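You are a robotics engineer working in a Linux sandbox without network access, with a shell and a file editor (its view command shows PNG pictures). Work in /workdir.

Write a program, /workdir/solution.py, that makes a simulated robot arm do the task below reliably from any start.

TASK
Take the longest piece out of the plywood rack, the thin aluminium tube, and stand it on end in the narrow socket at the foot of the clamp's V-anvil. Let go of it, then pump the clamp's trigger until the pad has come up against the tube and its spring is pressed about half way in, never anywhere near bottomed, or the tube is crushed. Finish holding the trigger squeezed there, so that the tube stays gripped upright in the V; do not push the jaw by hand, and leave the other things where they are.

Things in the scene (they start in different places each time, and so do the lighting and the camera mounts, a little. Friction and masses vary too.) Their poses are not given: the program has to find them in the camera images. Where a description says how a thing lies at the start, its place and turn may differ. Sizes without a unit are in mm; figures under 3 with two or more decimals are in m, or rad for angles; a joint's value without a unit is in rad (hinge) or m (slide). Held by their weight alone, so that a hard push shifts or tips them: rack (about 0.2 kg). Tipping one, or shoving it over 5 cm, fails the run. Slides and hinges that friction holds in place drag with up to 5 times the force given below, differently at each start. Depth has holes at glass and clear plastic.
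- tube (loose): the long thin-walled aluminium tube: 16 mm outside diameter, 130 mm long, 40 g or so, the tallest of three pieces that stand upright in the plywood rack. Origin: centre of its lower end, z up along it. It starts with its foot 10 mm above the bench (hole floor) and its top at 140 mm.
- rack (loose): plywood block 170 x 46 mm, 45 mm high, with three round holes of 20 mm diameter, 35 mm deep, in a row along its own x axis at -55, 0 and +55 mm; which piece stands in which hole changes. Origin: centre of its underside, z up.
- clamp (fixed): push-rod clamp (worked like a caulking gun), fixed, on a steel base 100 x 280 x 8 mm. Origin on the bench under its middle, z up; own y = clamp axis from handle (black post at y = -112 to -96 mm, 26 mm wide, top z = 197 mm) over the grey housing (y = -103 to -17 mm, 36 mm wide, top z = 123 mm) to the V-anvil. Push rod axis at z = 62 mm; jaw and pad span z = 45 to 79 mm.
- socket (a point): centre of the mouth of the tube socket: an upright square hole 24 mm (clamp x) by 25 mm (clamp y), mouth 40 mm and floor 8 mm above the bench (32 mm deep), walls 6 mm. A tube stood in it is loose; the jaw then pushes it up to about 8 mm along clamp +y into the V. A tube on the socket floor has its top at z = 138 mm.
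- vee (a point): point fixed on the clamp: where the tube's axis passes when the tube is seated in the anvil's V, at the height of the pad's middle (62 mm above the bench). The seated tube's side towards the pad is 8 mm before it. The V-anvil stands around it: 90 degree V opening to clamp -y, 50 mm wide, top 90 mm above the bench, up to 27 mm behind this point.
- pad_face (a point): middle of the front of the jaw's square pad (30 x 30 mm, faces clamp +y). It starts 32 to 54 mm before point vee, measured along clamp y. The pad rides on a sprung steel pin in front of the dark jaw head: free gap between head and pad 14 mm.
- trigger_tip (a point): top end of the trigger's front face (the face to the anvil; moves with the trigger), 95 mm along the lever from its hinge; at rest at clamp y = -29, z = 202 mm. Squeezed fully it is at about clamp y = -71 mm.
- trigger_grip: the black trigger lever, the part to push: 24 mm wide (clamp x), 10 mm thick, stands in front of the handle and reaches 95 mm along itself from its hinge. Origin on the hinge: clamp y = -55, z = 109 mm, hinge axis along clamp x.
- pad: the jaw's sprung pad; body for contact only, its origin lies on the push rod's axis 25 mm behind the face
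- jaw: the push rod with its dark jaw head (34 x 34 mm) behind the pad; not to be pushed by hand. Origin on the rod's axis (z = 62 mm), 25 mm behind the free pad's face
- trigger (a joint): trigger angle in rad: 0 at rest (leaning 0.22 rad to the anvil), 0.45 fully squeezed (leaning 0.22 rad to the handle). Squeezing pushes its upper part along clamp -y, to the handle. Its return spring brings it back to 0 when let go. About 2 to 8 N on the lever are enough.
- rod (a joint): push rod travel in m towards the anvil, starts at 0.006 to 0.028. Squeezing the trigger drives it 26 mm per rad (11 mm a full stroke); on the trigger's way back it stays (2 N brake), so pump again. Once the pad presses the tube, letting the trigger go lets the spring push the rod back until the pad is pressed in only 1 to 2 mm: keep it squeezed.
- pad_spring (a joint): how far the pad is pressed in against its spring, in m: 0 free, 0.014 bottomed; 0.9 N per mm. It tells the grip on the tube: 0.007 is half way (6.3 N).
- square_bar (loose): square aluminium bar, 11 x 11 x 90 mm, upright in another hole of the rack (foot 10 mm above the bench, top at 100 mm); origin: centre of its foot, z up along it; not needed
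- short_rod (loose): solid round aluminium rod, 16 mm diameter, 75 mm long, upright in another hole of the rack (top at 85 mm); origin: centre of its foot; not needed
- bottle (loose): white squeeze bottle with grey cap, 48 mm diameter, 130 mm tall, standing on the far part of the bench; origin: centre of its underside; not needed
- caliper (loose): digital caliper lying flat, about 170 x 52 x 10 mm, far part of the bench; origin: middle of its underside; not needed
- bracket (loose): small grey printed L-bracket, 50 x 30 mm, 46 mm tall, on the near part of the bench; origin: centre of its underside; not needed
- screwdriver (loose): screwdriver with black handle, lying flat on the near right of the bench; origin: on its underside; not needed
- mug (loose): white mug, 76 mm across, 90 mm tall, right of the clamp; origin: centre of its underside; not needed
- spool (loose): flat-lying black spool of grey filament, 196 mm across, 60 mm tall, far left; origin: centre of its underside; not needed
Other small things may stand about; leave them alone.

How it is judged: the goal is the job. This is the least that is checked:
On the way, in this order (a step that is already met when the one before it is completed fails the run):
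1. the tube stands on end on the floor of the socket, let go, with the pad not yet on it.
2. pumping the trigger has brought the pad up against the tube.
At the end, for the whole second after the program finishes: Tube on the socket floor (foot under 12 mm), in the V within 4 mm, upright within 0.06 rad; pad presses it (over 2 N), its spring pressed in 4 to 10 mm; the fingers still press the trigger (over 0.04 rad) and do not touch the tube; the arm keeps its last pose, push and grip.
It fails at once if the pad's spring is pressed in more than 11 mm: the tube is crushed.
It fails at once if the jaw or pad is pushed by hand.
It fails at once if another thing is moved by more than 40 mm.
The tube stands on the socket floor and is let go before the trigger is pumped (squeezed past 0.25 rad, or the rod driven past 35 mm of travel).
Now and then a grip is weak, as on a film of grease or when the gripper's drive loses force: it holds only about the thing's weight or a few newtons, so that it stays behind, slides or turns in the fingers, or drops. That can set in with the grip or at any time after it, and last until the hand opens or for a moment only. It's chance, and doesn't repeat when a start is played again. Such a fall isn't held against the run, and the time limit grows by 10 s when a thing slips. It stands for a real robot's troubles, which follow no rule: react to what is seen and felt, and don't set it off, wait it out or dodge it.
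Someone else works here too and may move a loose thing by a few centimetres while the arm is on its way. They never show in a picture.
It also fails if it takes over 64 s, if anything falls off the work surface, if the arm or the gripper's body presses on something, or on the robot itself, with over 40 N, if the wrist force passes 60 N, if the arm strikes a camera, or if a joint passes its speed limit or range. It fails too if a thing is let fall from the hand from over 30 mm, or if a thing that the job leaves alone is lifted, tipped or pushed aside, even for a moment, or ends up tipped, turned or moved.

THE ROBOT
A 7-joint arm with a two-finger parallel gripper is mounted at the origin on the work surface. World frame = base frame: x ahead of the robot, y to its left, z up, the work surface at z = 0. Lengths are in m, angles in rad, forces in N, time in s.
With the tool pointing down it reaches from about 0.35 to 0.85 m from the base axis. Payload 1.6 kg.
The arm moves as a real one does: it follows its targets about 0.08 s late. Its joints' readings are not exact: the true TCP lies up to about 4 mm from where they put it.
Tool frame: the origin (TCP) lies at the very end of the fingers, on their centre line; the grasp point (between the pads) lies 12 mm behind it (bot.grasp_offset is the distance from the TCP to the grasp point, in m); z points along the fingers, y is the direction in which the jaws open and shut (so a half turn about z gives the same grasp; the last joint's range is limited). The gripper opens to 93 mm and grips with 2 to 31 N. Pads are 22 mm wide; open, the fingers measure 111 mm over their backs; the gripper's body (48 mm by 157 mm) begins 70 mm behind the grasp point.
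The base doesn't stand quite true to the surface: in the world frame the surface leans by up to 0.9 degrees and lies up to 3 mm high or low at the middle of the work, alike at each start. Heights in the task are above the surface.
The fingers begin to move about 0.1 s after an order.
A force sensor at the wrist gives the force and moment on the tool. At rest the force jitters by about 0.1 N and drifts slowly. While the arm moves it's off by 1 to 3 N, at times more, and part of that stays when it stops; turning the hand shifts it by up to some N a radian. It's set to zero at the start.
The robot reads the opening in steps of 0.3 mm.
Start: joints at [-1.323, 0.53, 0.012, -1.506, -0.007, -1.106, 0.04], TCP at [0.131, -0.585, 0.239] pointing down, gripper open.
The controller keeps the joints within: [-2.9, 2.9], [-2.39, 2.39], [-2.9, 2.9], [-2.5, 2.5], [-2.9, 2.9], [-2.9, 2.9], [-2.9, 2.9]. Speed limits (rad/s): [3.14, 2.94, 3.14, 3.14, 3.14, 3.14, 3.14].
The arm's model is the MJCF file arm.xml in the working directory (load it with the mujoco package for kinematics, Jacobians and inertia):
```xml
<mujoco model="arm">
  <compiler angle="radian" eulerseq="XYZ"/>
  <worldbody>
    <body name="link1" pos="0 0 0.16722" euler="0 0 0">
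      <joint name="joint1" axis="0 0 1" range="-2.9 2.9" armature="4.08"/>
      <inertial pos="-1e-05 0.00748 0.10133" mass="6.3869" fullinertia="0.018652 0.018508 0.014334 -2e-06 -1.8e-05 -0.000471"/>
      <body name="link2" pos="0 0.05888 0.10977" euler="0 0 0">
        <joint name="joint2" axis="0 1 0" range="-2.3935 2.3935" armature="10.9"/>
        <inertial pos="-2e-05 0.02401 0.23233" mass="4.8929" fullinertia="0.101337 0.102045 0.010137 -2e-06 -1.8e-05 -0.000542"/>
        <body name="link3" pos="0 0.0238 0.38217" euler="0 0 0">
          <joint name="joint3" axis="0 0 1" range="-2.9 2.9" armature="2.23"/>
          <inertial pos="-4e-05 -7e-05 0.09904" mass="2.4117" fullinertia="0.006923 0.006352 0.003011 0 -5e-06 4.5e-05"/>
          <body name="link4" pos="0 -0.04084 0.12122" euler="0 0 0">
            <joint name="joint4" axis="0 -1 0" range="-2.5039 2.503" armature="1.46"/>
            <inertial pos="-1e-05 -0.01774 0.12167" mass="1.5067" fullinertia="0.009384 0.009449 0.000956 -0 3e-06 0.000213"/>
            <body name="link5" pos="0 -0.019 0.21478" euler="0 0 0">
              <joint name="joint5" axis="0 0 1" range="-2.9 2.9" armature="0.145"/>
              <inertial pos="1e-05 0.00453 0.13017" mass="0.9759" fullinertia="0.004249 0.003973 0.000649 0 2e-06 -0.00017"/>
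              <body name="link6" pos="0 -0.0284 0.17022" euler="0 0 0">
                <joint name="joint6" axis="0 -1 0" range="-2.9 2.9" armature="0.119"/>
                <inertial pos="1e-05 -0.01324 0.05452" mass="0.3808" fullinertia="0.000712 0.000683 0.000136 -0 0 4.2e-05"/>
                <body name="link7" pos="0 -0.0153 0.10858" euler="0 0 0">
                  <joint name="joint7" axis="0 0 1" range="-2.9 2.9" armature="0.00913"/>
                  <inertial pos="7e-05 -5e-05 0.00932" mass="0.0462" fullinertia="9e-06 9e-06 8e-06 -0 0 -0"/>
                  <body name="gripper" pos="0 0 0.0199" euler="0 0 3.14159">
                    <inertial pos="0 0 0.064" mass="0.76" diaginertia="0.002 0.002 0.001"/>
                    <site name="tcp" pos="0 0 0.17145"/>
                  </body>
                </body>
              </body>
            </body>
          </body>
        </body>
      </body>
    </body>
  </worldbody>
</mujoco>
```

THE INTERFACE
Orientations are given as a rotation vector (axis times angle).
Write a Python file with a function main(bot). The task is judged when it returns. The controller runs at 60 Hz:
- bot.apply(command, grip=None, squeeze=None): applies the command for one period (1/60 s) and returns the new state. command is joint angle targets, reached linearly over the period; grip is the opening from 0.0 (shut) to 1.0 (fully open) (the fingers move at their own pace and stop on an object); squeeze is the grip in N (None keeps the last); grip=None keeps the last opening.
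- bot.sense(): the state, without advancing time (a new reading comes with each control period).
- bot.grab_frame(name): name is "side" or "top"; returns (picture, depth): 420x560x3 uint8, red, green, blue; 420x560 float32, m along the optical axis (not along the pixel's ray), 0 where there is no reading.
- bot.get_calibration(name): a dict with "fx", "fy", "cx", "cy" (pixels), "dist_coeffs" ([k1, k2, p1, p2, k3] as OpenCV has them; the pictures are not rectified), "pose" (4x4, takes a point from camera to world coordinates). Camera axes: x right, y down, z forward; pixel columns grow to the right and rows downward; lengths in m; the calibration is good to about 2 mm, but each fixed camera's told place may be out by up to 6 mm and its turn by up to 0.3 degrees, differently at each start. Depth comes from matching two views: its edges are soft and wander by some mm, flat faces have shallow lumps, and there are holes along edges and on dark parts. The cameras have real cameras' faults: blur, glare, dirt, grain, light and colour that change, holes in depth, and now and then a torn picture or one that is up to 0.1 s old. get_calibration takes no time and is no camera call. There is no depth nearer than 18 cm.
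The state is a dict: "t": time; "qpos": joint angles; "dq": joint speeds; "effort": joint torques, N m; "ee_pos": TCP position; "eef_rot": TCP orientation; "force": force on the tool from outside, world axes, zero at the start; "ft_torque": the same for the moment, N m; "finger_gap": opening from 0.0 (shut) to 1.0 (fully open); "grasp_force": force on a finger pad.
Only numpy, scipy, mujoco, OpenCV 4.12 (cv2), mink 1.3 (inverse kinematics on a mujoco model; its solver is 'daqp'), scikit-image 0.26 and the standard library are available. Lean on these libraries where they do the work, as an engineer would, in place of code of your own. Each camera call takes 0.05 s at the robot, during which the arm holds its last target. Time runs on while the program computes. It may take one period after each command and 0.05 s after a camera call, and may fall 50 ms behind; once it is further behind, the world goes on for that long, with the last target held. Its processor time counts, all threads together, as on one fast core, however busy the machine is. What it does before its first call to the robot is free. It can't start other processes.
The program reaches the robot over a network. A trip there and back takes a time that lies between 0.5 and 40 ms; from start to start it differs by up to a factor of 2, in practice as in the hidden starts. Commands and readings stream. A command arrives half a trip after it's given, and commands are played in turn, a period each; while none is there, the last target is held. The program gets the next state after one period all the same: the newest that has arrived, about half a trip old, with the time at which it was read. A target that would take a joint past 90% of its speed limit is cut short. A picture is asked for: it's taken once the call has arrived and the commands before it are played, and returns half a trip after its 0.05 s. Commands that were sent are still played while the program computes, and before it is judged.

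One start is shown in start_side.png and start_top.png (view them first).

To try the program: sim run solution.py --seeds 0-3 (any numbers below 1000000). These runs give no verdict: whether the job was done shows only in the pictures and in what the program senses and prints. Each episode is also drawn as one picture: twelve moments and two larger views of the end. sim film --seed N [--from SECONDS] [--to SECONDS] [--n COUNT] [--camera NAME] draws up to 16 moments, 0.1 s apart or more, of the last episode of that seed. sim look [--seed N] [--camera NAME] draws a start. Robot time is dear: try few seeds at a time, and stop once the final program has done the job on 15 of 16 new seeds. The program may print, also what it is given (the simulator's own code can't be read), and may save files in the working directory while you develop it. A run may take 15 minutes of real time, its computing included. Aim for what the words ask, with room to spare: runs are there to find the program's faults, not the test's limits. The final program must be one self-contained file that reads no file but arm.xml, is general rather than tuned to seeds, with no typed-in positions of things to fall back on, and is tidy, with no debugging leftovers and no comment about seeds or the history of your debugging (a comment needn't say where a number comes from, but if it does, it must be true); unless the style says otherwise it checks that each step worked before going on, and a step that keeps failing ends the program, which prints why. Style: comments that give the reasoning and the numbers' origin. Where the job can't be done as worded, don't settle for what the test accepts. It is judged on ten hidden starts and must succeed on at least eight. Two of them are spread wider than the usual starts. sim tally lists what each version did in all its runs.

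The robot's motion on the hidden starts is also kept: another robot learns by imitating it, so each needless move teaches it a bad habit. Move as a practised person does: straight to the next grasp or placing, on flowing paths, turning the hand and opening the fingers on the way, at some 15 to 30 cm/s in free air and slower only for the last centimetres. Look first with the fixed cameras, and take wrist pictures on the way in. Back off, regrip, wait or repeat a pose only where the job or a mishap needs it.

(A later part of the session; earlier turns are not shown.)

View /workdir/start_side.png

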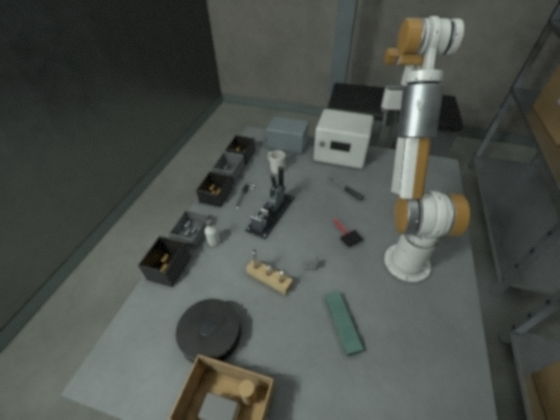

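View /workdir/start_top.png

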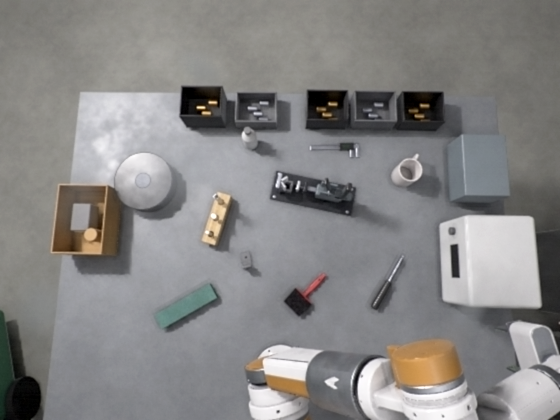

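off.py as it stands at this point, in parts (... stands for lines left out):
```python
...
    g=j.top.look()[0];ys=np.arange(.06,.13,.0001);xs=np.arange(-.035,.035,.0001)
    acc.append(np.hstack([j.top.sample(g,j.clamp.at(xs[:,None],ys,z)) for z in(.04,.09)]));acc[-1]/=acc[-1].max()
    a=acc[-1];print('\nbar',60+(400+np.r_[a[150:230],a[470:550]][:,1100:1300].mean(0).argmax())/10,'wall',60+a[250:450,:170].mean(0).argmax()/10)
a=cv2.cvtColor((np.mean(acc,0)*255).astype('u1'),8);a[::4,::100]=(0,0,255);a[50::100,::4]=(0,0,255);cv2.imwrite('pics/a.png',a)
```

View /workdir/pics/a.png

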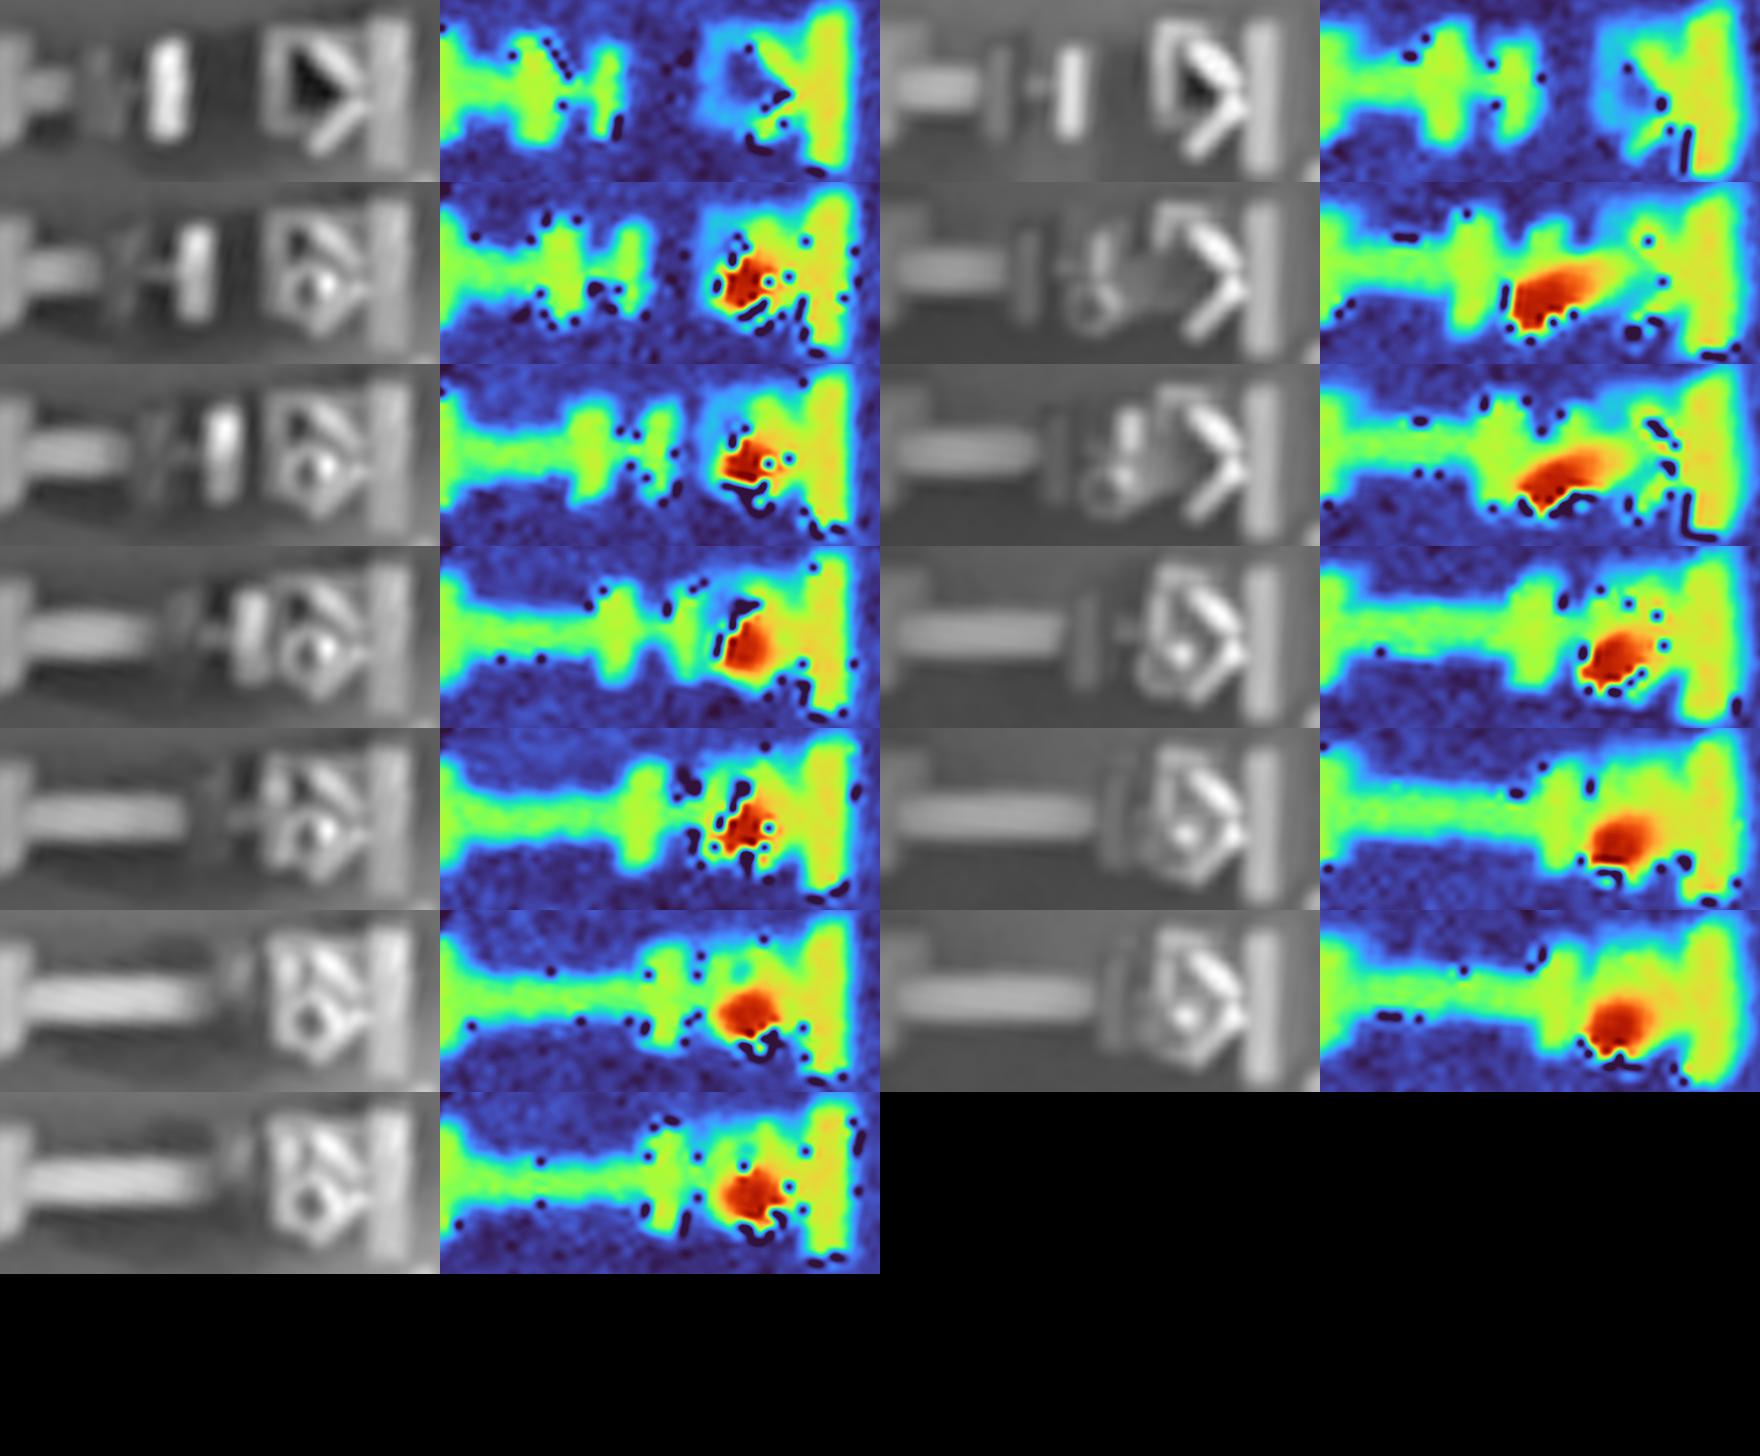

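```bash
cd /workdir; cp solution.py v1.py; cat > edit.py <<'E'
s=open('v1.py').read()
def rep(a,b):
    global s
    assert s.count(a)==1,a
    s=s.replace(a,b)
def span(a,b,new):
    global s
    i=s.index(a);j=s.index(b,i) if b else len(s);s=s[:i]+new+s[j:]
span('"""Stand the','from collections','''"""Stand the aluminium tube in the clamp's socket, then pump the clamp shut on it.

All places are in the bench frame: the top camera's view of the world, levelled so that the
bench is z = 0. Cameras and joints may disagree by over 10 mm while the socket leaves 4 mm a
side, so the arm is tied to this frame by finding its hand in the pictures before the grasp.
The spring's compression is reckoned from the pad's seen place plus the strokes made, and
checked against the extra force that the trigger takes.
"""
''')
rep('cv2.setNumThreads(1)\n','cv2.setNumThreads(1)  # all threads\' time counts, so more of them gain nothing\nMODEL = mujoco.MjModel.from_xml_path("arm.xml")\n')
span('# Sizes from the task','class Failure','''# From the task description (m, rad, N).
OPENING = 0.093
FINGER_BACK = 0.009  # a finger's thickness: (111 - 93) / 2 mm
FINGER_HALF_WIDTH = 0.011
TUBE_LENGTH, TUBE_RADIUS = 0.130, 0.008
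RACK_TOP, RACK_FLOOR = 0.045, 0.010
SOCKET_MOUTH, SOCKET_FLOOR, ANVIL_TOP, PAD_TOP = 0.040, 0.008, 0.090, 0.077
HINGE_Y, HINGE_Z = -0.055, 0.109
LEVER = 0.095
TIP_LEAN = 0.273  # of the line from hinge to trigger tip at rest: 26 mm ahead over 93 mm up
ROD_PER_RAD = 0.026
SPRING_RATE, SPRING_GOAL = 900.0, 0.007
FLANGE = 0.17145  # behind the TCP (arm.xml); the sensor's moments are taken about it

# Clamp y of the base's middle and of the vee. The description leaves them out; they were
# measured against the handle and the trigger in rectified top pictures.
BASE_Y = -0.008
VEE_Y = 0.087

FAST = 0.28  # m/s in free air
SQUEEZE = 22.0  # N: over 50 times the tube's weight
GRIP_DEPTH = 0.035  # fingertips below the tube's top: 5 mm over the square bar, 13 over the anvil
CARRY_HEIGHT = 0.128  # of the tube's foot: clears the anvil even if it slides the whole grip depth
HAND_LEAN = 0.22  # at the trigger; as far as the squeezed lever leans, so only its tip is touched
LONGEST_STROKE = 0.41  # rad: 4 mm of finger travel short of the trigger's stop at 0.45


''')
rep('''def turn(axis''','''class Slip(Exception):
    """The tube is not, or no longer, in the fingers."""


def turn(axis''')
span('def hand_down','# ------','''def hand_down(yaw):
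    """Fingers down, jaws opening along the y axis of a frame that is turned by `yaw`."""
    return turn("z", yaw) * turn("x", np.pi)


def unit(vector):
    return vector / np.linalg.norm(vector)


''')
rep('class Camera:\n','class Camera:\n    """A fixed camera; `axes` and `place` are its pose, in the bench frame once levelled."""\n\n')
rep('def in_reach(cloud):\n','def in_reach(cloud):\n    """The ring that the arm reaches ahead of its base, with 5 cm to spare."""\n')
span('def standing_tubes','def find_hand','''def find_standing_tube(camera, cloud, ground=RACK_TOP):
    """(x, y) of a slim upright of the tube's height amid a flat at height `ground`, or None.

    Only the tube passes 110 mm: the next piece ends at 100. The flat tells it from the bottle.
    """
    height = cloud[..., 2]
    tall = (in_reach(cloud) & between(height, 0.108, 0.158)).astype(np.uint8)
    tall = ndimage.binary_opening(tall, np.ones((2, 2)))  # drops the fringes of depth edges
    low = cloud[between(height, ground - 0.025, 0.108)]
    for blob in blobs(tall, cloud, 6):
        top = np.percentile(blob[:, 2], 90)
        place = blob[blob[:, 2] > top - 0.012].mean(0)
        spread = np.percentile(np.linalg.norm(blob[:, :2] - place[:2], axis=1), 80)
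        if not 0.122 < top < 0.150 or spread > 0.014:
            continue
        ring = low[between(np.linalg.norm(low[:, :2] - place[:2], axis=1), 0.013, 0.040), 2]
        flat = abs(ring - ground) < 0.007
        if flat.sum() > 25 and flat.mean() > 0.4 and np.mean(ring > 0.06) < 0.2:
            # Only the near wall is seen, which pulls the mean towards the camera.
            return (place + 0.005 * unit(place - camera.place))[:2]
    return None


def find_lying_tube(cloud, first_cloud):
    """Middle and axis of a tube-sized ridge that was not there at first, or None."""
    height = cloud[..., 2]
    new = ~(height - first_cloud[..., 2] < 0.007) & between(height, 0.008, 0.14) & in_reach(cloud)
    new &= np.isfinite(first_cloud[..., 2]) | (height > 0.015)  # not the 8 mm base, where it had holes
    found = []
    for blob in blobs(ndimage.binary_opening(new, np.ones((2, 2))), cloud, 50):
        centre, axis = main_axis(blob.astype(float))
        first, last = np.percentile((blob - centre) @ axis, [1, 99])
        width = np.std(blob @ unit(np.cross(axis, UP)))
        misfit = abs(last - first - TUBE_LENGTH)
        if misfit < 0.025 and width < 0.007:
            # A cylinder's upper half lies on average pi/4 radii over its axis.
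            found.append((misfit, centre + (first + last) / 2 * axis - np.pi / 4 * TUBE_RADIUS * UP, axis))
    return min(found, key=lambda f: f[0])[1:] if found else None


''')
rep('''put it, or None."""
''','''put it, or None.

    The body is a 48 x 157 mm prism with round ends that reaches back to the flange. The
    wrist, which stands on the middle of its top, is left out.
    """
''')
rep('''        p = points * 1000.0 - shift_mm
''','''        """Signed distance to the prism, its edge rounded by 3 mm as depth blurs it."""
        p = points * 1000.0 - shift_mm
''')
rep("lid = -p[:, 2] - 168.5","lid = -p[:, 2] - (1000 * FLANGE - 3)")
rep("self.pad_y = self.find_pad(grey, cloud)","self.pad_y = self.find_pad(grey, self.find_jaw(cloud))")
rep('''    def at(self, x, y, z):
''','''    def at(self, x, y, z):
        """Clamp coordinates to bench coordinates."""
''')
rep('''    def rough_pose(cloud):
''','''    def rough_pose(cloud):
        """From depth: a long narrow ridge with tall posts at one end and the anvil past the other."""
''')
rep('''            return np.r_[anvil -''','''            # The anvil's top has its centroid about 16 mm behind the vee.
            return np.r_[anvil -''')
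rep("axis = (anvil - centre) / np.linalg.norm(anvil - centre)","axis = unit(anvil - centre)")
rep('''    def fit_base(self, grey, reach):
''','''    def fit_base(self, grey, reach):
        """Refine the pose in the picture, whose edges do not wander as those in depth do.

        Used are the stretches of the dark base's outline that nothing overhangs, sought within
        about `reach`, and the two bright bolts on the camera's side (measured: 40 and 125 mm
        from the base's middle). Unknowns: x, y, yaw and how much blur swells the outline.
        """
''')
span('    def find_jaw','# -------------------------------------------------------------------- arm','''    def find_jaw(self, cloud):
        """Clamp y of the free pad's face to about 2 mm, from depth.

        Beside the rod only the head and the pad reach its height; in depth they show as
        ridges about 27 and 4 mm behind the face.
        """
        points = self.local(cloud[between(cloud[..., 2], 0.060, 0.088)])
        points = points[between(abs(points[:, 0]), 0.008, 0.020) & between(points[:, 1], 0, VEE_Y - 0.01)]
        faces = np.arange(VEE_Y - 0.060, VEE_Y - 0.020, 0.0002)
        behind = faces[:, None] - points[:, 1]
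        head = np.exp(-0.5 * ((behind - 0.027) / 0.005) ** 2)
        pad = np.exp(-0.5 * ((behind - 0.004) / 0.004) ** 2)
        return faces[(head + 0.6 * pad).sum(1).argmax()]

    def find_pad(self, grey, expected):
        """Clamp y of the pad's face: 3 mm ahead of the middle of its bright top.

        Without a peak within 6 mm of the expected place, that place stands.
        """
        faces = expected + np.arange(-0.009, 0.009, 0.0002)
        strip = self.at(np.linspace(-0.01, 0.01, 9)[:, None], faces - 0.003, PAD_TOP)
        seen = faces[ndimage.gaussian_filter1d(self.camera.sample(grey, strip).mean(0), 8).argmax()]
        print("pad", round(expected * 1e3, 1), round(seen * 1e3, 1))  #DBG
        return seen if abs(seen - expected) < 0.006 else expected

    def holds_tube(self, cloud):
        """Whether something rises out of the socket, leaning or not, and ends at about 138 mm."""
        points = self.local(cloud[between(cloud[..., 2], 0.100, 0.180)])
        off = np.hypot(points[:, 0], points[:, 1] - (VEE_Y - 0.0035))
        return (off < 0.017).sum() >= 4 and 0.120 < np.percentile(points[off < 0.04, 2], 90) < 0.152


''')
rep('''arm

MODEL = mujoco.MjModel.from_xml_path("arm.xml")


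class Arm:
''','''arm

class Arm:
    """Moves the TCP in the bench frame, where a world point p lies at level * p + shift."""

''')
rep("        self.elbow = mink","        # The spare degree of freedom goes to keeping joint 3, and so the elbow, as it starts.\n        self.elbow = mink")
span('    def wrench','    def set_gap','''    def wrench(self, count=2):
        """Force and moment, averaged over the last readings."""
        return np.mean(list(self.wrenches)[-count:], axis=0)

    def correct(self, error):
        """Take the hand to be `error` away from where it was thought to be; nothing moves."""
        self.shift = self.shift + error
        self.target = self.target + error

''')
span('    def step','        self.state = self.bot.apply','''    def solve(self, joints, position, rotation):
        back = self.level.inv()
        self.tool.set_target(mink.SE3(np.r_[(back * rotation).as_quat(scalar_first=True),
                                            back.apply(position - self.shift)]))
        for _ in range(2):
            change = mink.solve_ik(joints, [self.tool, self.elbow], 1.0, "daqp", damping=1e-4)
            joints.integrate_inplace(change, 1.0)

    def joint_travel(self, *legs):
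        """Dry run: joint motion along a path; infinite near a joint's limit or a singularity."""
        joints = mink.Configuration(MODEL, self.joints.q)
        total = 0.0
        for position, rotation in self.path(*legs)[::8]:
            before = joints.q
            self.solve(joints, position, rotation)
            too_fast = abs(joints.q - before).max() > 2.5 * 8 * DT  # the limits are about 3 rad/s
            at_limit = (abs(joints.q) > MODEL.jnt_range[:, 1] - 0.08).any()
            if too_fast or at_limit or np.linalg.norm(self.tool.compute_error(joints)) > 0.003:
                return np.inf
            total += np.linalg.norm(joints.q - before)
        return total

    def step(self, position, rotation):
        self.target, self.rotation = position, rotation
        self.solve(self.joints, position, rotation)
''')
rep('''    def path(self, *legs, blend=0.4):
''','''    def path(self, *legs, blend=0.4):
        """One pose a period along straight legs (position, rotation, speed), turning at up to 1 rad/s.

        Smoothing over `blend` seconds rounds the corners and eases the start and the stop.
        """
''')
rep(".magnitude() / 1.0)",".magnitude())")
rep('''until=None):
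''','''until=None):
        """Follow the legs; False if `until()` cut the move short."""
''')
span('class Job:',None,'''class Job:
    def __init__(self, bot):
        """Look with both cameras, set up the bench frame, and find the clamp and the tube."""
        self.top, self.side = Camera(bot, "top"), Camera(bot, "side")
        grey, top_depth = self.top.look()
        side_depth = self.side.look()[1]

        # Each camera sees the bench's true lean plus its own mounting error. Each is levelled
        # on its own view; the arm gets the mean, in which the errors partly cancel.
        planes = [fit_bench(self.top.points(top_depth)), fit_bench(self.side.points(side_depth))]
        bench = np.mean(planes, axis=0)
        for camera, plane in zip((self.top, self.side), planes):
            height = camera.place[2] - plane @ [*camera.place[:2], 1]
            camera.axes = levelling(plane).as_matrix() @ camera.axes
            camera.place = np.r_[levelling(bench).apply(camera.place)[:2], height]
        self.arm = Arm(bot, levelling(bench), -bench[2] * UP)

        self.first_cloud = self.top.points(top_depth)
        self.clamp = Clamp(self.top, grey, self.first_cloud)
        from_top = find_standing_tube(self.top, self.first_cloud)
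        from_side = find_standing_tube(self.side, self.side.points(side_depth))
        print("tube", from_top, from_side, "clamp", self.clamp.origin, self.clamp.yaw)  #DBG
        if from_top is not None and from_side is not None:
            self.side.place[:2] += from_top - from_side  # now both cameras agree
        self.first_place = from_side if from_top is None else from_top

        # The grip on the tube: in which rotation of the hand it hangs upright over the
        # socket, and where its foot then is from the TCP.
        self.upright, self.foot = None, None

    def run(self):
        self.stand_tube_in_socket()
        Pump(self.arm, self.clamp, (self.side, self.top)).run()

    def stand_tube_in_socket(self):
        place = self.first_place
        for _ in range(4):
            try:
                if place is not None:
                    self.pick_standing(place, RACK_TOP, RACK_FLOOR)
                else:
                    cloud = self.survey()
                    if self.clamp.holds_tube(cloud):
                        return
                    self.pick_wherever(cloud)
                self.carry()
                self.insert()
                return
            except Slip as slip:
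                print("Mishap:", slip)
                # Lost right over its hole, the tube has most likely stayed in it.
                if place is not None and np.linalg.norm(self.arm.tcp[:2] - self.taken_at) < 0.005:
                    place = self.taken_at
                else:
                    place = None
        raise Failure("the tube got away four times")

    def pick_standing(self, place, ground, floor):
        """Grasp the tube that stands at `place` on height `floor`, amid a flat at `ground`."""
        arm = self.arm
        # With the jaws along the clamp's axis, neither the carry nor the V can swing the tube
        # in the fingers, and the hand need not turn again.
        hand = hand_down(self.clamp.yaw)
        # The last look is taken just short of the tube, where the hand is behind it as the
        # side camera sees it and hides nothing.
        hover = np.r_[place, 0.185] - self.clamp.rotation.apply([0, 0.045, 0])
        start, way = arm.target, hover - arm.target
        arm.set_gap(0.05)
        if np.linalg.norm(way[:2]) > 0.15:  # cross the 202 mm tall clamp with room to spare
            arm.move((np.r_[(start + 0.08 * way)[:2], 0.28], arm.rotation, FAST),
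                     (np.r_[(start + 0.75 * way)[:2], 0.27], hand, FAST), (hover, hand, FAST))
        else:
            arm.hold(0.25)  # the fingers open before they rise past the tube
            arm.move((np.r_[start[:2], max(start[2], 0.165)], hand, FAST), (hover, hand, FAST))
        arm.hold(0.05)
        clouds = {camera: camera.cloud() for camera in (self.side, self.top)}
        arm.hold(DT)

        errors = [find_hand(cloud, arm.tcp, arm.tcp_rotation) for cloud in clouds.values()]
        errors = [error for error in errors if error is not None]
        if errors:
            arm.correct(np.mean(errors, axis=0))
        sightings = (find_standing_tube(camera, cloud, ground) for camera, cloud in clouds.items())
        now = next((seen for seen in sightings if seen is not None), None)
        if now is None:
            raise Slip("the tube is not to be seen where it stood")
        print("again", ((now - place) * 1e3).round(1))  #DBG
        if np.linalg.norm(now - place) > 0.003:  # more than a look's scatter: it was moved
            place = now

        grasp = np.r_[place, floor + TUBE_LENGTH - GRIP_DEPTH]
        zero = arm.wrench()
        if not arm.move((grasp + 0.055 * UP, hand, 0.18), (grasp, hand, 0.12), blend=0.3,
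                        until=lambda: arm.wrench()[2] - zero[2] > 7):
            arm.move((arm.tcp + 0.02 * UP, hand, FAST), blend=0.05)
            raise Slip("the fingers met something on the way down")
        self.taken_at = place
        self.upright, self.foot = hand, (GRIP_DEPTH - TUBE_LENGTH) * UP
        self.close_on_tube()

    def close_on_tube(self):
        arm = self.arm
        arm.set_gap(0)
        for _ in range(45):
            arm.hold(DT)
            if arm.gap < 0.01 or arm.state["grasp_force"] > SQUEEZE / 2:
                break
        arm.hold(0.05)
        if abs(arm.gap - 2 * TUBE_RADIUS) > 0.004:
            raise Slip(f"the fingers closed to {arm.gap * 1000:.0f} mm, not on the tube")

    def check_held(self):
        if self.arm.gap < 0.010:
            raise Slip("the tube slid out of the fingers")

    def survey(self):
        """Swing the arm out of the top camera's view and look at the whole bench."""
        arm = self.arm
        arm.set_gap(0.04)
        arm.hold(0.25)
        aside = turn("z", -0.85).apply([0.45, 0, 0.30])  # back towards the arm's start
        arm.move((np.r_[arm.target[:2], 0.27], arm.rotation, FAST), (aside, hand_down(0), FAST))
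        return self.top.cloud()

    def pick_wherever(self, cloud):
        """Grasp the tube in the rack, lying, or on end on the bench."""
        last = None
        for _ in range(12):
            place = find_standing_tube(self.top, cloud)
            if place is not None:
                return self.pick_standing(place, RACK_TOP, RACK_FLOOR)
            lying = find_lying_tube(cloud, self.first_cloud)
            if lying and last and np.linalg.norm(lying[0] - last[0]) < 0.002:  # it has stopped rolling
                return self.pick_lying(*lying, cloud)
            place = None if lying else find_standing_tube(self.top, cloud, 0.0)
            if place is not None:
                return self.pick_standing(place, 0.0, 0.0)
            self.arm.hold(0.3)
            last, cloud = lying, self.top.cloud()
        raise Failure("the tube is nowhere to be seen")

    @staticmethod
    def lying_grasp(middle, top_end):
        """TCP and rotation for a grasp 28 mm from one end, the hand leaning 40 degrees to that end.

        With that end turned up, the hand leans 50 degrees the other way and clears the anvil.
        """
        jaws = unit(np.cross(top_end, UP))
        lean = max(0.7, np.arcsin(top_end[2]))
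        fingers = -np.cos(lean) * np.cross(jaws, top_end) - np.sin(lean) * top_end
        grasp = middle + (TUBE_LENGTH / 2 - 0.028) * top_end
        return grasp, Rotation.from_matrix(np.c_[np.cross(jaws, fingers), jaws, fingers])

    def plan_lying_grasp(self, middle, axis, cloud):
        """Of the grasps with room for the hand, the one that takes the least joint motion."""
        points = cloud[between(cloud[..., 2], 0.014, 0.22)]
        others = points[np.linalg.norm(np.cross(points - middle, axis), axis=1) > 0.016]
        over = self.clamp.at(0, VEE_Y, 0.23)
        plans = []
        for top_end in (axis, -axis):
            grasp, rotation = self.lying_grasp(middle, top_end)
            x, y, z = ((others - grasp) @ rotation.as_matrix()).T
            at_fingers = (abs(x) < 0.014) & (abs(y) < 0.029) & between(-z, -0.002, 0.08)
            at_body = (abs(x) < 0.028) & (abs(y) < 0.083) & between(-z, 0.075, 0.3)
            if top_end[2] < -0.15 or (at_fingers | at_body).sum() > 5:
                continue
            erect = Rotation.align_vectors([UP], [top_end])[0]
            for hand in (rotation, rotation * turn("z", np.pi)):
                back = (erect * hand).apply(-UP)
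                # At the socket the hand may lean any way but over the trigger.
                for azimuth in self.clamp.yaw + np.pi * np.array([0.1, 0.5, 0.8]):
                    upright = turn("z", azimuth - np.arctan2(back[1], back[0])) * erect * hand
                    high = np.r_[grasp[:2], 0.26]
                    cost = self.arm.joint_travel((high, hand, FAST), (grasp, hand, FAST), (high, hand, FAST),
                                                 (over, upright, FAST), (over - 0.12 * UP, upright, FAST))
                    plans.append((cost, top_end, hand, upright))
        print("plans", [round(p[0], 1) for p in plans])  #DBG
        best = min(plans, key=lambda plan: plan[0], default=[np.inf])
        if np.isinf(best[0]):
            raise Failure("the tube lies where the hand cannot take it")
        return best[1:]

    def pick_lying(self, middle, axis, cloud):
        arm = self.arm
        print("lying", middle, axis)  #DBG
        if abs(axis[2]) < 0.05 and middle[2] < 0.012:  # flat on the bench: known better than seen
            middle, axis = np.r_[middle[:2], TUBE_RADIUS], unit(np.r_[axis[:2], 0])
        top_end, hand, self.upright = self.plan_lying_grasp(middle, axis, cloud)
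        grasp = self.lying_grasp(middle, top_end)[0]
        arm.set_gap(0.038)
        arm.move((np.r_[grasp[:2], 0.26], hand, FAST), (grasp + 0.04 * UP, hand, FAST),
                 (grasp + 0.012 * UP, hand, 0.08))
        # The leaning fingers' corners end 1 mm over the bench, so they feel their way there.
        zero = arm.wrench(4)
        if not arm.move((grasp, hand, 0.012), blend=0.1, until=lambda: arm.wrench()[2] - zero[2] > 3):
            arm.move((arm.tcp + 0.001 * UP, hand, 0.05), blend=0.05)
        self.foot = (self.upright * hand.inv()).apply(middle - TUBE_LENGTH / 2 * top_end - grasp)
        self.close_on_tube()

    def carry(self):
        """Lift the tube and bring it upright over the gap between the pad and the V."""
        arm = self.arm
        over = self.clamp.at(0, VEE_Y - 0.010, CARRY_HEIGHT) - self.foot
        # A tube that has to be turned up is taken over the trigger's height for that.
        turning = (self.upright * arm.rotation.inv()).magnitude() > 0.1
        height = 0.26 if turning else over[2]
        legs = [(arm.target + 0.035 * UP, arm.rotation, 0.12), (np.r_[arm.target[:2], height], arm.rotation, FAST)]
        if turning:
            legs.append((over + 0.09 * UP, self.upright, FAST))
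        arm.move(*legs, (over, self.upright, FAST), until=self.check_held)
        arm.hold(0.05)
        if self.see_grip():
            arm.move((self.clamp.at(0, VEE_Y - 0.010, CARRY_HEIGHT - 0.015) - self.foot, self.upright, 0.1))

    def see_grip(self):
        """Update the grip if the side camera shows that the tube has slid or turned; True if so.

        The jaws keep the tube in their middle plane. Its pixels are cast onto that plane, which
        leaves the noise of depth out of the measure.
        """
        arm, eye = self.arm, self.side.place
        cloud = self.side.cloud()
        tcp, jaws = arm.target, arm.rotation.apply([0, 1, 0])
        below = between(cloud[..., 2], ANVIL_TOP + 0.008, tcp[2] - 0.012)
        below[below] = ((np.linalg.norm((cloud[below] - tcp)[:, :2], axis=1) < 0.06)
                        & (abs((cloud[below] - tcp) @ jaws) < 0.025))
        points = max(blobs(below, cloud, 30), key=len, default=None)
        if points is None or abs(unit(tcp - eye) @ jaws) < 0.35:  # hidden, or the plane is seen edge on
            return False
        rays = points - eye
        outline = eye + rays * ((tcp - eye) @ jaws / (rays @ jaws))[:, None] - tcp
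        across, down = outline @ np.cross(jaws, UP), -outline[:, 2]
        length = np.percentile(down, 98) - 0.004  # the round foot's outline reaches past its centre
        shaft = between(down, 0.025, length - 0.012)
        if shaft.sum() < 15:
            return False
        slope = np.polyfit(down[shaft], across[shaft], 1)[0]
        slid = length + self.foot[2]
        print("grip", len(points), "slid %.1f slope %.3f across %.1f" % (slid * 1e3, slope, across[shaft].mean() * 1e3), arm.state["grasp_force"])  #DBG
        return False

    def side_force(self, zero):
        """Level force on the tube's foot, from the moment, which is far less noisy than the force."""
        change = self.arm.wrench() - zero
        lever = self.upright.apply(FLANGE * UP) + self.foot
        moment = change[3:] - np.cross(lever, change[2] * UP)
        return np.cross(moment, UP) / lever[2]

    def lower(self, zero, drift):
        """Go down until the foot meets something, giving way sideways; returns the foot's height.

        Between the anvil's top and the socket's mouth the tube moves `drift` into the V, which
        centres it if it is off.
        """
        arm = self.arm
        ahead = self.clamp.rotation.apply([0, 1, 0])
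        speed = 0.0
        while (height := arm.target[2] + self.foot[2]) > SOCKET_FLOOR - 0.010:
            # Contact is felt about 0.1 s late, so the speed falls towards the mouth and the floor.
            allowed = np.interp(height, [0.011, 0.018, 0.046, 0.085], [0.008, 0.035, 0.035, 0.10])
            speed = min(speed + 0.5 * DT, allowed)
            shares = np.interp([height - speed * DT, height], [SOCKET_MOUTH + 0.012, ANVIL_TOP - 0.004], [1, 0])
            push = self.side_force(zero)
            give = np.clip(0.003 * (push - np.clip(push, -0.3, 0.3)), -0.012, 0.012)
            arm.step(arm.target + (give - speed * UP) * DT + drift * (shares[0] - shares[1]) * ahead, self.upright)
            self.check_held()
            if arm.wrench()[2] - zero[2] > 2 + 25 * speed:  # the sensor's error grows with speed
                break
        return arm.tcp[2] + self.foot[2]

    def feel_for_vee(self):
        """Lean the tube into the V with 1.5 N, then ease it back to over the socket's middle."""
        arm = self.arm
        ahead = self.clamp.rotation.apply([0, 1, 0])
        zero = arm.wrench(6)
        for _ in range(round(2.0 / DT)):
            velocity = np.clip(0.004 * (1.5 * ahead + self.side_force(zero)), -0.01, 0.01)
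            arm.step(arm.target + velocity * DT, self.upright)
        arm.move((arm.target - 0.003 * ahead, self.upright, 0.03), blend=0.2)

    def insert(self):
        arm = self.arm
        arm.hold(0.05)
        # The tube's axis has room from 0 to 8 mm before the vee; it goes from 10 to 3.5 mm.
        drift = 0.0065
        for _ in range(4):
            height = self.lower(arm.wrench(3), drift)
            print("foot at", (self.clamp.local(arm.tcp + self.foot) * 1e3).round(1))  #DBG
            if height < (SOCKET_FLOOR + SOCKET_MOUTH) / 2:
                arm.set_gap(0.04)
                arm.step(np.r_[arm.target[:2], arm.tcp[2]], self.upright)  # takes the load off the floor
                arm.hold(0.2)
                return
            print(f"Mishap: the tube's foot caught {height * 1000:.0f} mm above the bench")
            clear = np.r_[arm.target[:2], arm.tcp[2] + 0.008]
            arm.move((clear, self.upright, 0.08), blend=0.1)
            if height > PAD_TOP - 0.007:  # on the anvil or the pad: aim at the other side of the gap
                shift = -0.006 if height > (PAD_TOP + ANVIL_TOP) / 2 else 0.006
                arm.move((clear + self.clamp.rotation.apply([0, shift, 0]), self.upright, 0.05), blend=0.2)
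            else:
                arm.hold(0.25)
                self.feel_for_vee()
                drift = 0.0
            arm.hold(0.2)
        raise Failure("the tube does not go into the socket")


class Pump:
    """Works the trigger with the back of the shut fingers.

    The hand leans towards the handle, which also takes the forearm out of the top camera's
    view of the jaw.
    """

    CLEAR = -0.035  # trigger angle that stands for the finger being 3 mm off the resting lever

    def __init__(self, arm, clamp, cameras):
        self.arm, self.clamp, self.cameras = arm, clamp, cameras
        self.hand = clamp.rotation * turn("x", HAND_LEAN) * hand_down(0)
        # From the trigger's tip to the TCP, with the tip 13 mm up the finger's back.
        self.offset = self.hand.apply([0, -FINGER_BACK, 0.013])
        self.angle = -0.08
        self.zero = None

    def tcp_for(self, angle):
        lean = TIP_LEAN - angle
        return self.clamp.at(0, HINGE_Y + LEVER * np.sin(lean), HINGE_Z + LEVER * np.cos(lean)) + self.offset

    def reading(self):
        """The trigger's angle and the force across the lever at its tip.

        The force across the finger comes from the moment; the noisy force reading only gives
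        the small share that comes along the finger.
        """
        change = self.arm.wrench(1) - self.zero
        lean = np.arcsin((self.clamp.local(self.arm.tcp - self.offset)[1] - HINGE_Y) / LEVER)
        along = change[:3] @ self.hand.apply(-UP)
        across = (change[3:] @ self.hand.apply([1, 0, 0]) + FINGER_BACK * along) / (FLANGE - 0.013)
        skew = lean + HAND_LEAN
        return TIP_LEAN - lean, across * np.cos(skew) - along * np.sin(skew)

    def swing(self, angle, speed, limit=lambda angle: 20.0):
        """Follow the tip's arc, so that the finger does not rub; returns the readings.

        It stops where the force passes `limit`.
        """
        readings = []

        def too_hard():
            readings.append(self.reading())
            now, force = np.mean(readings[-3:], axis=0)
            return force > limit(now)

        count = int(abs(angle - self.angle) / 0.1) + 1
        legs = [(self.tcp_for(a), self.hand, speed) for a in np.linspace(self.angle, angle, count + 1)[1:]]
        self.angle = angle
        if not self.arm.move(*legs, blend=0.2, until=too_hard):
            self.angle = readings[-1][0]
            self.arm.step(self.tcp_for(self.angle), self.hand)
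        return np.array(readings)

    def resting_force(self):
        self.arm.hold(0.12)
        forces = []
        for _ in range(5):
            self.arm.hold(DT)
            forces.append(self.reading()[1])
        return np.mean(forces)

    def approach(self):
        arm = self.arm

        def shut_when_clear():
            if arm.tcp[2] > SOCKET_FLOOR + TUBE_LENGTH + 0.012:
                arm.set_gap(0)

        ready = self.tcp_for(self.angle)
        if arm.target[2] > ready[2]:  # from the survey: over the trigger, not through it
            via = ready + 0.08 * UP, self.hand, FAST
        else:
            via = np.r_[arm.target[:2], 0.168], arm.rotation, 0.2
        arm.move(via, (ready, self.hand, 0.2), until=shut_when_clear)
        if not any(self.clamp.holds_tube(camera.cloud()) for camera in self.cameras):
            raise Failure("the tube is not standing in the socket")
        arm.hold(4 * DT)
        self.zero = arm.wrench(4)

    def run(self):
        self.approach()
        pad = self.clamp.pad_y
        travel = VEE_Y - TUBE_RADIUS + SPRING_GOAL - pad
        count = int(np.ceil(travel / ROD_PER_RAD / LONGEST_STROKE))
        self.arm.bot.R = []
        for i in range(count):
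            if i:
                self.swing(self.CLEAR, 0.13)
            r = self.swing(travel / count / ROD_PER_RAD, 0.06)
            pad += travel / count
            f = self.resting_force()
            print("rest", self.angle, f)
            self.arm.bot.R.append(r)
            self.clamp.find_pad(self.clamp.camera.look()[0], pad)


def main(bot):
    try:
        Job(bot).run()
    except Failure as failure:
        print("Stopped:", failure)
''')
rep("self.upright, self.foot = None, None","self.upright, self.foot = None, None\n        self.taken_at = self.first_place")
s=''.join(l for l in s.splitlines(1) if 'print("base"' not in l)
open('solution.py','w').write(s)
E
python edit.py && sed -i "s/pickle.dump(dict(log=r.log,/pickle.dump(dict(R=getattr(r,'R',[]),log=r.log,/" wrap.txt && python off.py | grep -E "tube|pad" && bash run.sh 1-4
cat > tr.py <<'E'
from pl import *
o=[]
for n in sys.argv[1:]:
    d,C,c,V=load(n);t,p,f,m,gap,gf=arr(d,c);k=t>5
    o.append(np.hstack([plot([(r[:,0],r[:,1]) for r in d['R']] or [(t,t)],600,320,n),plot([(t[k],a[k]) for a in (*f.T,gf/2,m[:,0]*4,m[:,1]*4)],1200,320)]))
cv2.imwrite('pics/a.png',np.vstack(o))
E
python tr.py 1 2 3 4
```

View /workdir/pics/a.png

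```text
pad 37.8 38.4
tube [0.57721793 0.40482689] [0.57640182 0.40176774] clamp [ 0.46608283 -0.12609733  0.        ] 0.22002604075655813
pad 47.6 46.0
tube [0.48935072 0.26233727] [0.49426413 0.25807092] clamp [ 0.53031026 -0.22770934  0.        ] 0.10708632300206657
pad 46.8 47.4
tube [0.56770775 0.24406025] [0.56504832 0.24975192] clamp [ 0.59399537 -0.16473984  0.        ] -0.26993923331668945
pad 40.6 40.0
tube [0.47265431 0.19572676] [0.4748375  0.20396039] clamp [ 0.56531937 -0.15357106  0.        ] 0.17466945529416344
pad 46.6 47.4
tube [0.49939559 0.21349699] [0.50260403 0.21245418] clamp [ 0.5424911 -0.1005192  0.       ] -0.29413986133875314
pad 36.8 36.6
tube [0.46107076 0.22992124] [0.46108002 0.22490248] clamp [ 0.48546473 -0.14137523  0.        ] 0.23580393132387642
seed 1: ran (22.45 s, 0.05 s of it while the program computed)
  peaks (forces smoothed over 0.04 s; joint_speed as a share of its limit): {'wrist_N': 8.89, 'joint_speed': 0.25}
  printed:
    pad 47.6 46.0
    tube [0.48926377 0.26240028] [0.49267201 0.25994455] clamp [ 0.53010301 -0.22771301  0.        ] 0.10705355577132152
    hand 380 [-4.7  3.8 -4.5] 0.97
    hand 359 [-4.5  4.8 -4. ] 0.71
    again [0.4 1. ]
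    grip 56 slid -3.4 slope 0.010 across 0.1 21.979320468963124
    foot at [ 0.  83.4  9.2]
    rest 0.38461538461538564 2.1780692339408874
    pad 56.0 55.8
    rest 0.38461538461538564 2.1693094457300903
    pad 66.0 65.6
    rest 0.38461538461538564 2.1834492628042725
    pad 76.0 75.8
    rest 0.38461538461538564 3.7658580976417975
    pad 86.0 94.8
    KEY 0.31646 T 19.8833
seed 2: ran (22.46 s, 0.06 s of it while the program computed)
  peaks (forces smoothed over 0.04 s; joint_speed as a share of its limit): {'wrist_N': 7.63, 'joint_speed': 0.26}
  printed:
    pad 47.0 47.4
    tube [0.56742684 0.24501521] [0.56382795 0.250712  ] clamp [ 0.59449944 -0.16462214  0.        ] -0.269118025246447
    hand 681 [ 4.7  1.4 -0.5] 1.19
    hand 372 [4.7 1.8 1.4] 0.89
    again [-0.5  1.9]
    grip 40 slid -6.1 slope -0.025 across -3.2 21.969516731332988
    foot at [ 1.1 82.1  8.6]
    rest 0.37115384615384706 3.3641402721125098
    pad 57.0 56.0
    rest 0.37115384615384706 3.3708066676187216
    pad 66.7 65.1
    rest 0.37115384615384706 3.3260699299763536
    pad 76.3 73.7
    rest 0.37115384615384706 4.602336461781577
    pad 86.0 94.8
    KEY 0.31427 T 19.875
seed 3: ran (25.08 s, 0.06 s of it while the program computed)
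  peaks (forces smoothed over 0.04 s; joint_speed as a share of its limit): {'wrist_N': 8.17, 'joint_speed': 0.25}
  printed:
    pad 40.6 40.0
    tube [0.47293181 0.19639739] [0.47279391 0.20595314] clamp [ 0.56508875 -0.15332143  0.        ] 0.17341741360715868
    hand 331 [-0.4 -4.5  1. ] 0.9
    hand 321 [ 0.7 -0.4  2.5] 0.75
    again [ 1.4 -2. ]
    grip 54 slid -4.1 slope 0.063 across -0.6 8.350492715835571
    foot at [ 0.  83.5 -1.4]
    rest 0.35384615384615425 4.2096878699441
    pad 49.2 48.2
    rest 0.35384615384615425 4.189798095744225
    pad 58.4 56.6
    rest 0.35384615384615425 4.134228327509161
    pad 67.6 65.0
    rest 0.35384615384615425 4.151592014639122
    pad 76.8 73.0
    rest 0.35384615384615425 4.798581208051368
    pad 86.0 94.8
    KEY 0.34304 T 22.5
seed 4: ran (21.66 s, 0.14 s of it while the program computed)
  peaks (forces smoothed over 0.04 s; joint_speed as a share of its limit): {'wrist_N': 7.85, 'joint_speed': 0.3}
  printed:
    pad 46.8 47.2
    tube [0.49904409 0.21381529] [0.50251337 0.21332114] clamp [ 0.54249374 -0.0998566   0.        ] -0.2936089220363457
    hand 584 [-4.7  2.1 -6.3] 0.91
    hand 253 [-2.3  2.1 -5.3] 0.84
    again [-0.5 -0.8]
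    grip 43 slid 0.7 slope -0.060 across -2.0 21.99181705713272
    foot at [ 0.1 83.6  8.8]
    rest 0.37307692307692397 3.2271530572736316
    pad 56.9 56.5
    rest 0.37307692307692397 3.2277025786823175
    pad 66.6 65.8
    rest 0.37307692307692397 3.170172007582999
    pad 76.3 74.9
    rest 0.37307692307692397 4.248140289994536
    pad 86.0 77.0
    KEY 0.33305 T 19.0583
seed 1 drawn, picture: /workdir/pics/film_16_1.png
seed 2 drawn, picture: /workdir/pics/film_16_2.png
seed 3 drawn, picture: /workdir/pics/film_16_3.png
seed 4 drawn, picture: /workdir/pics/film_16_4.png
4 run
```

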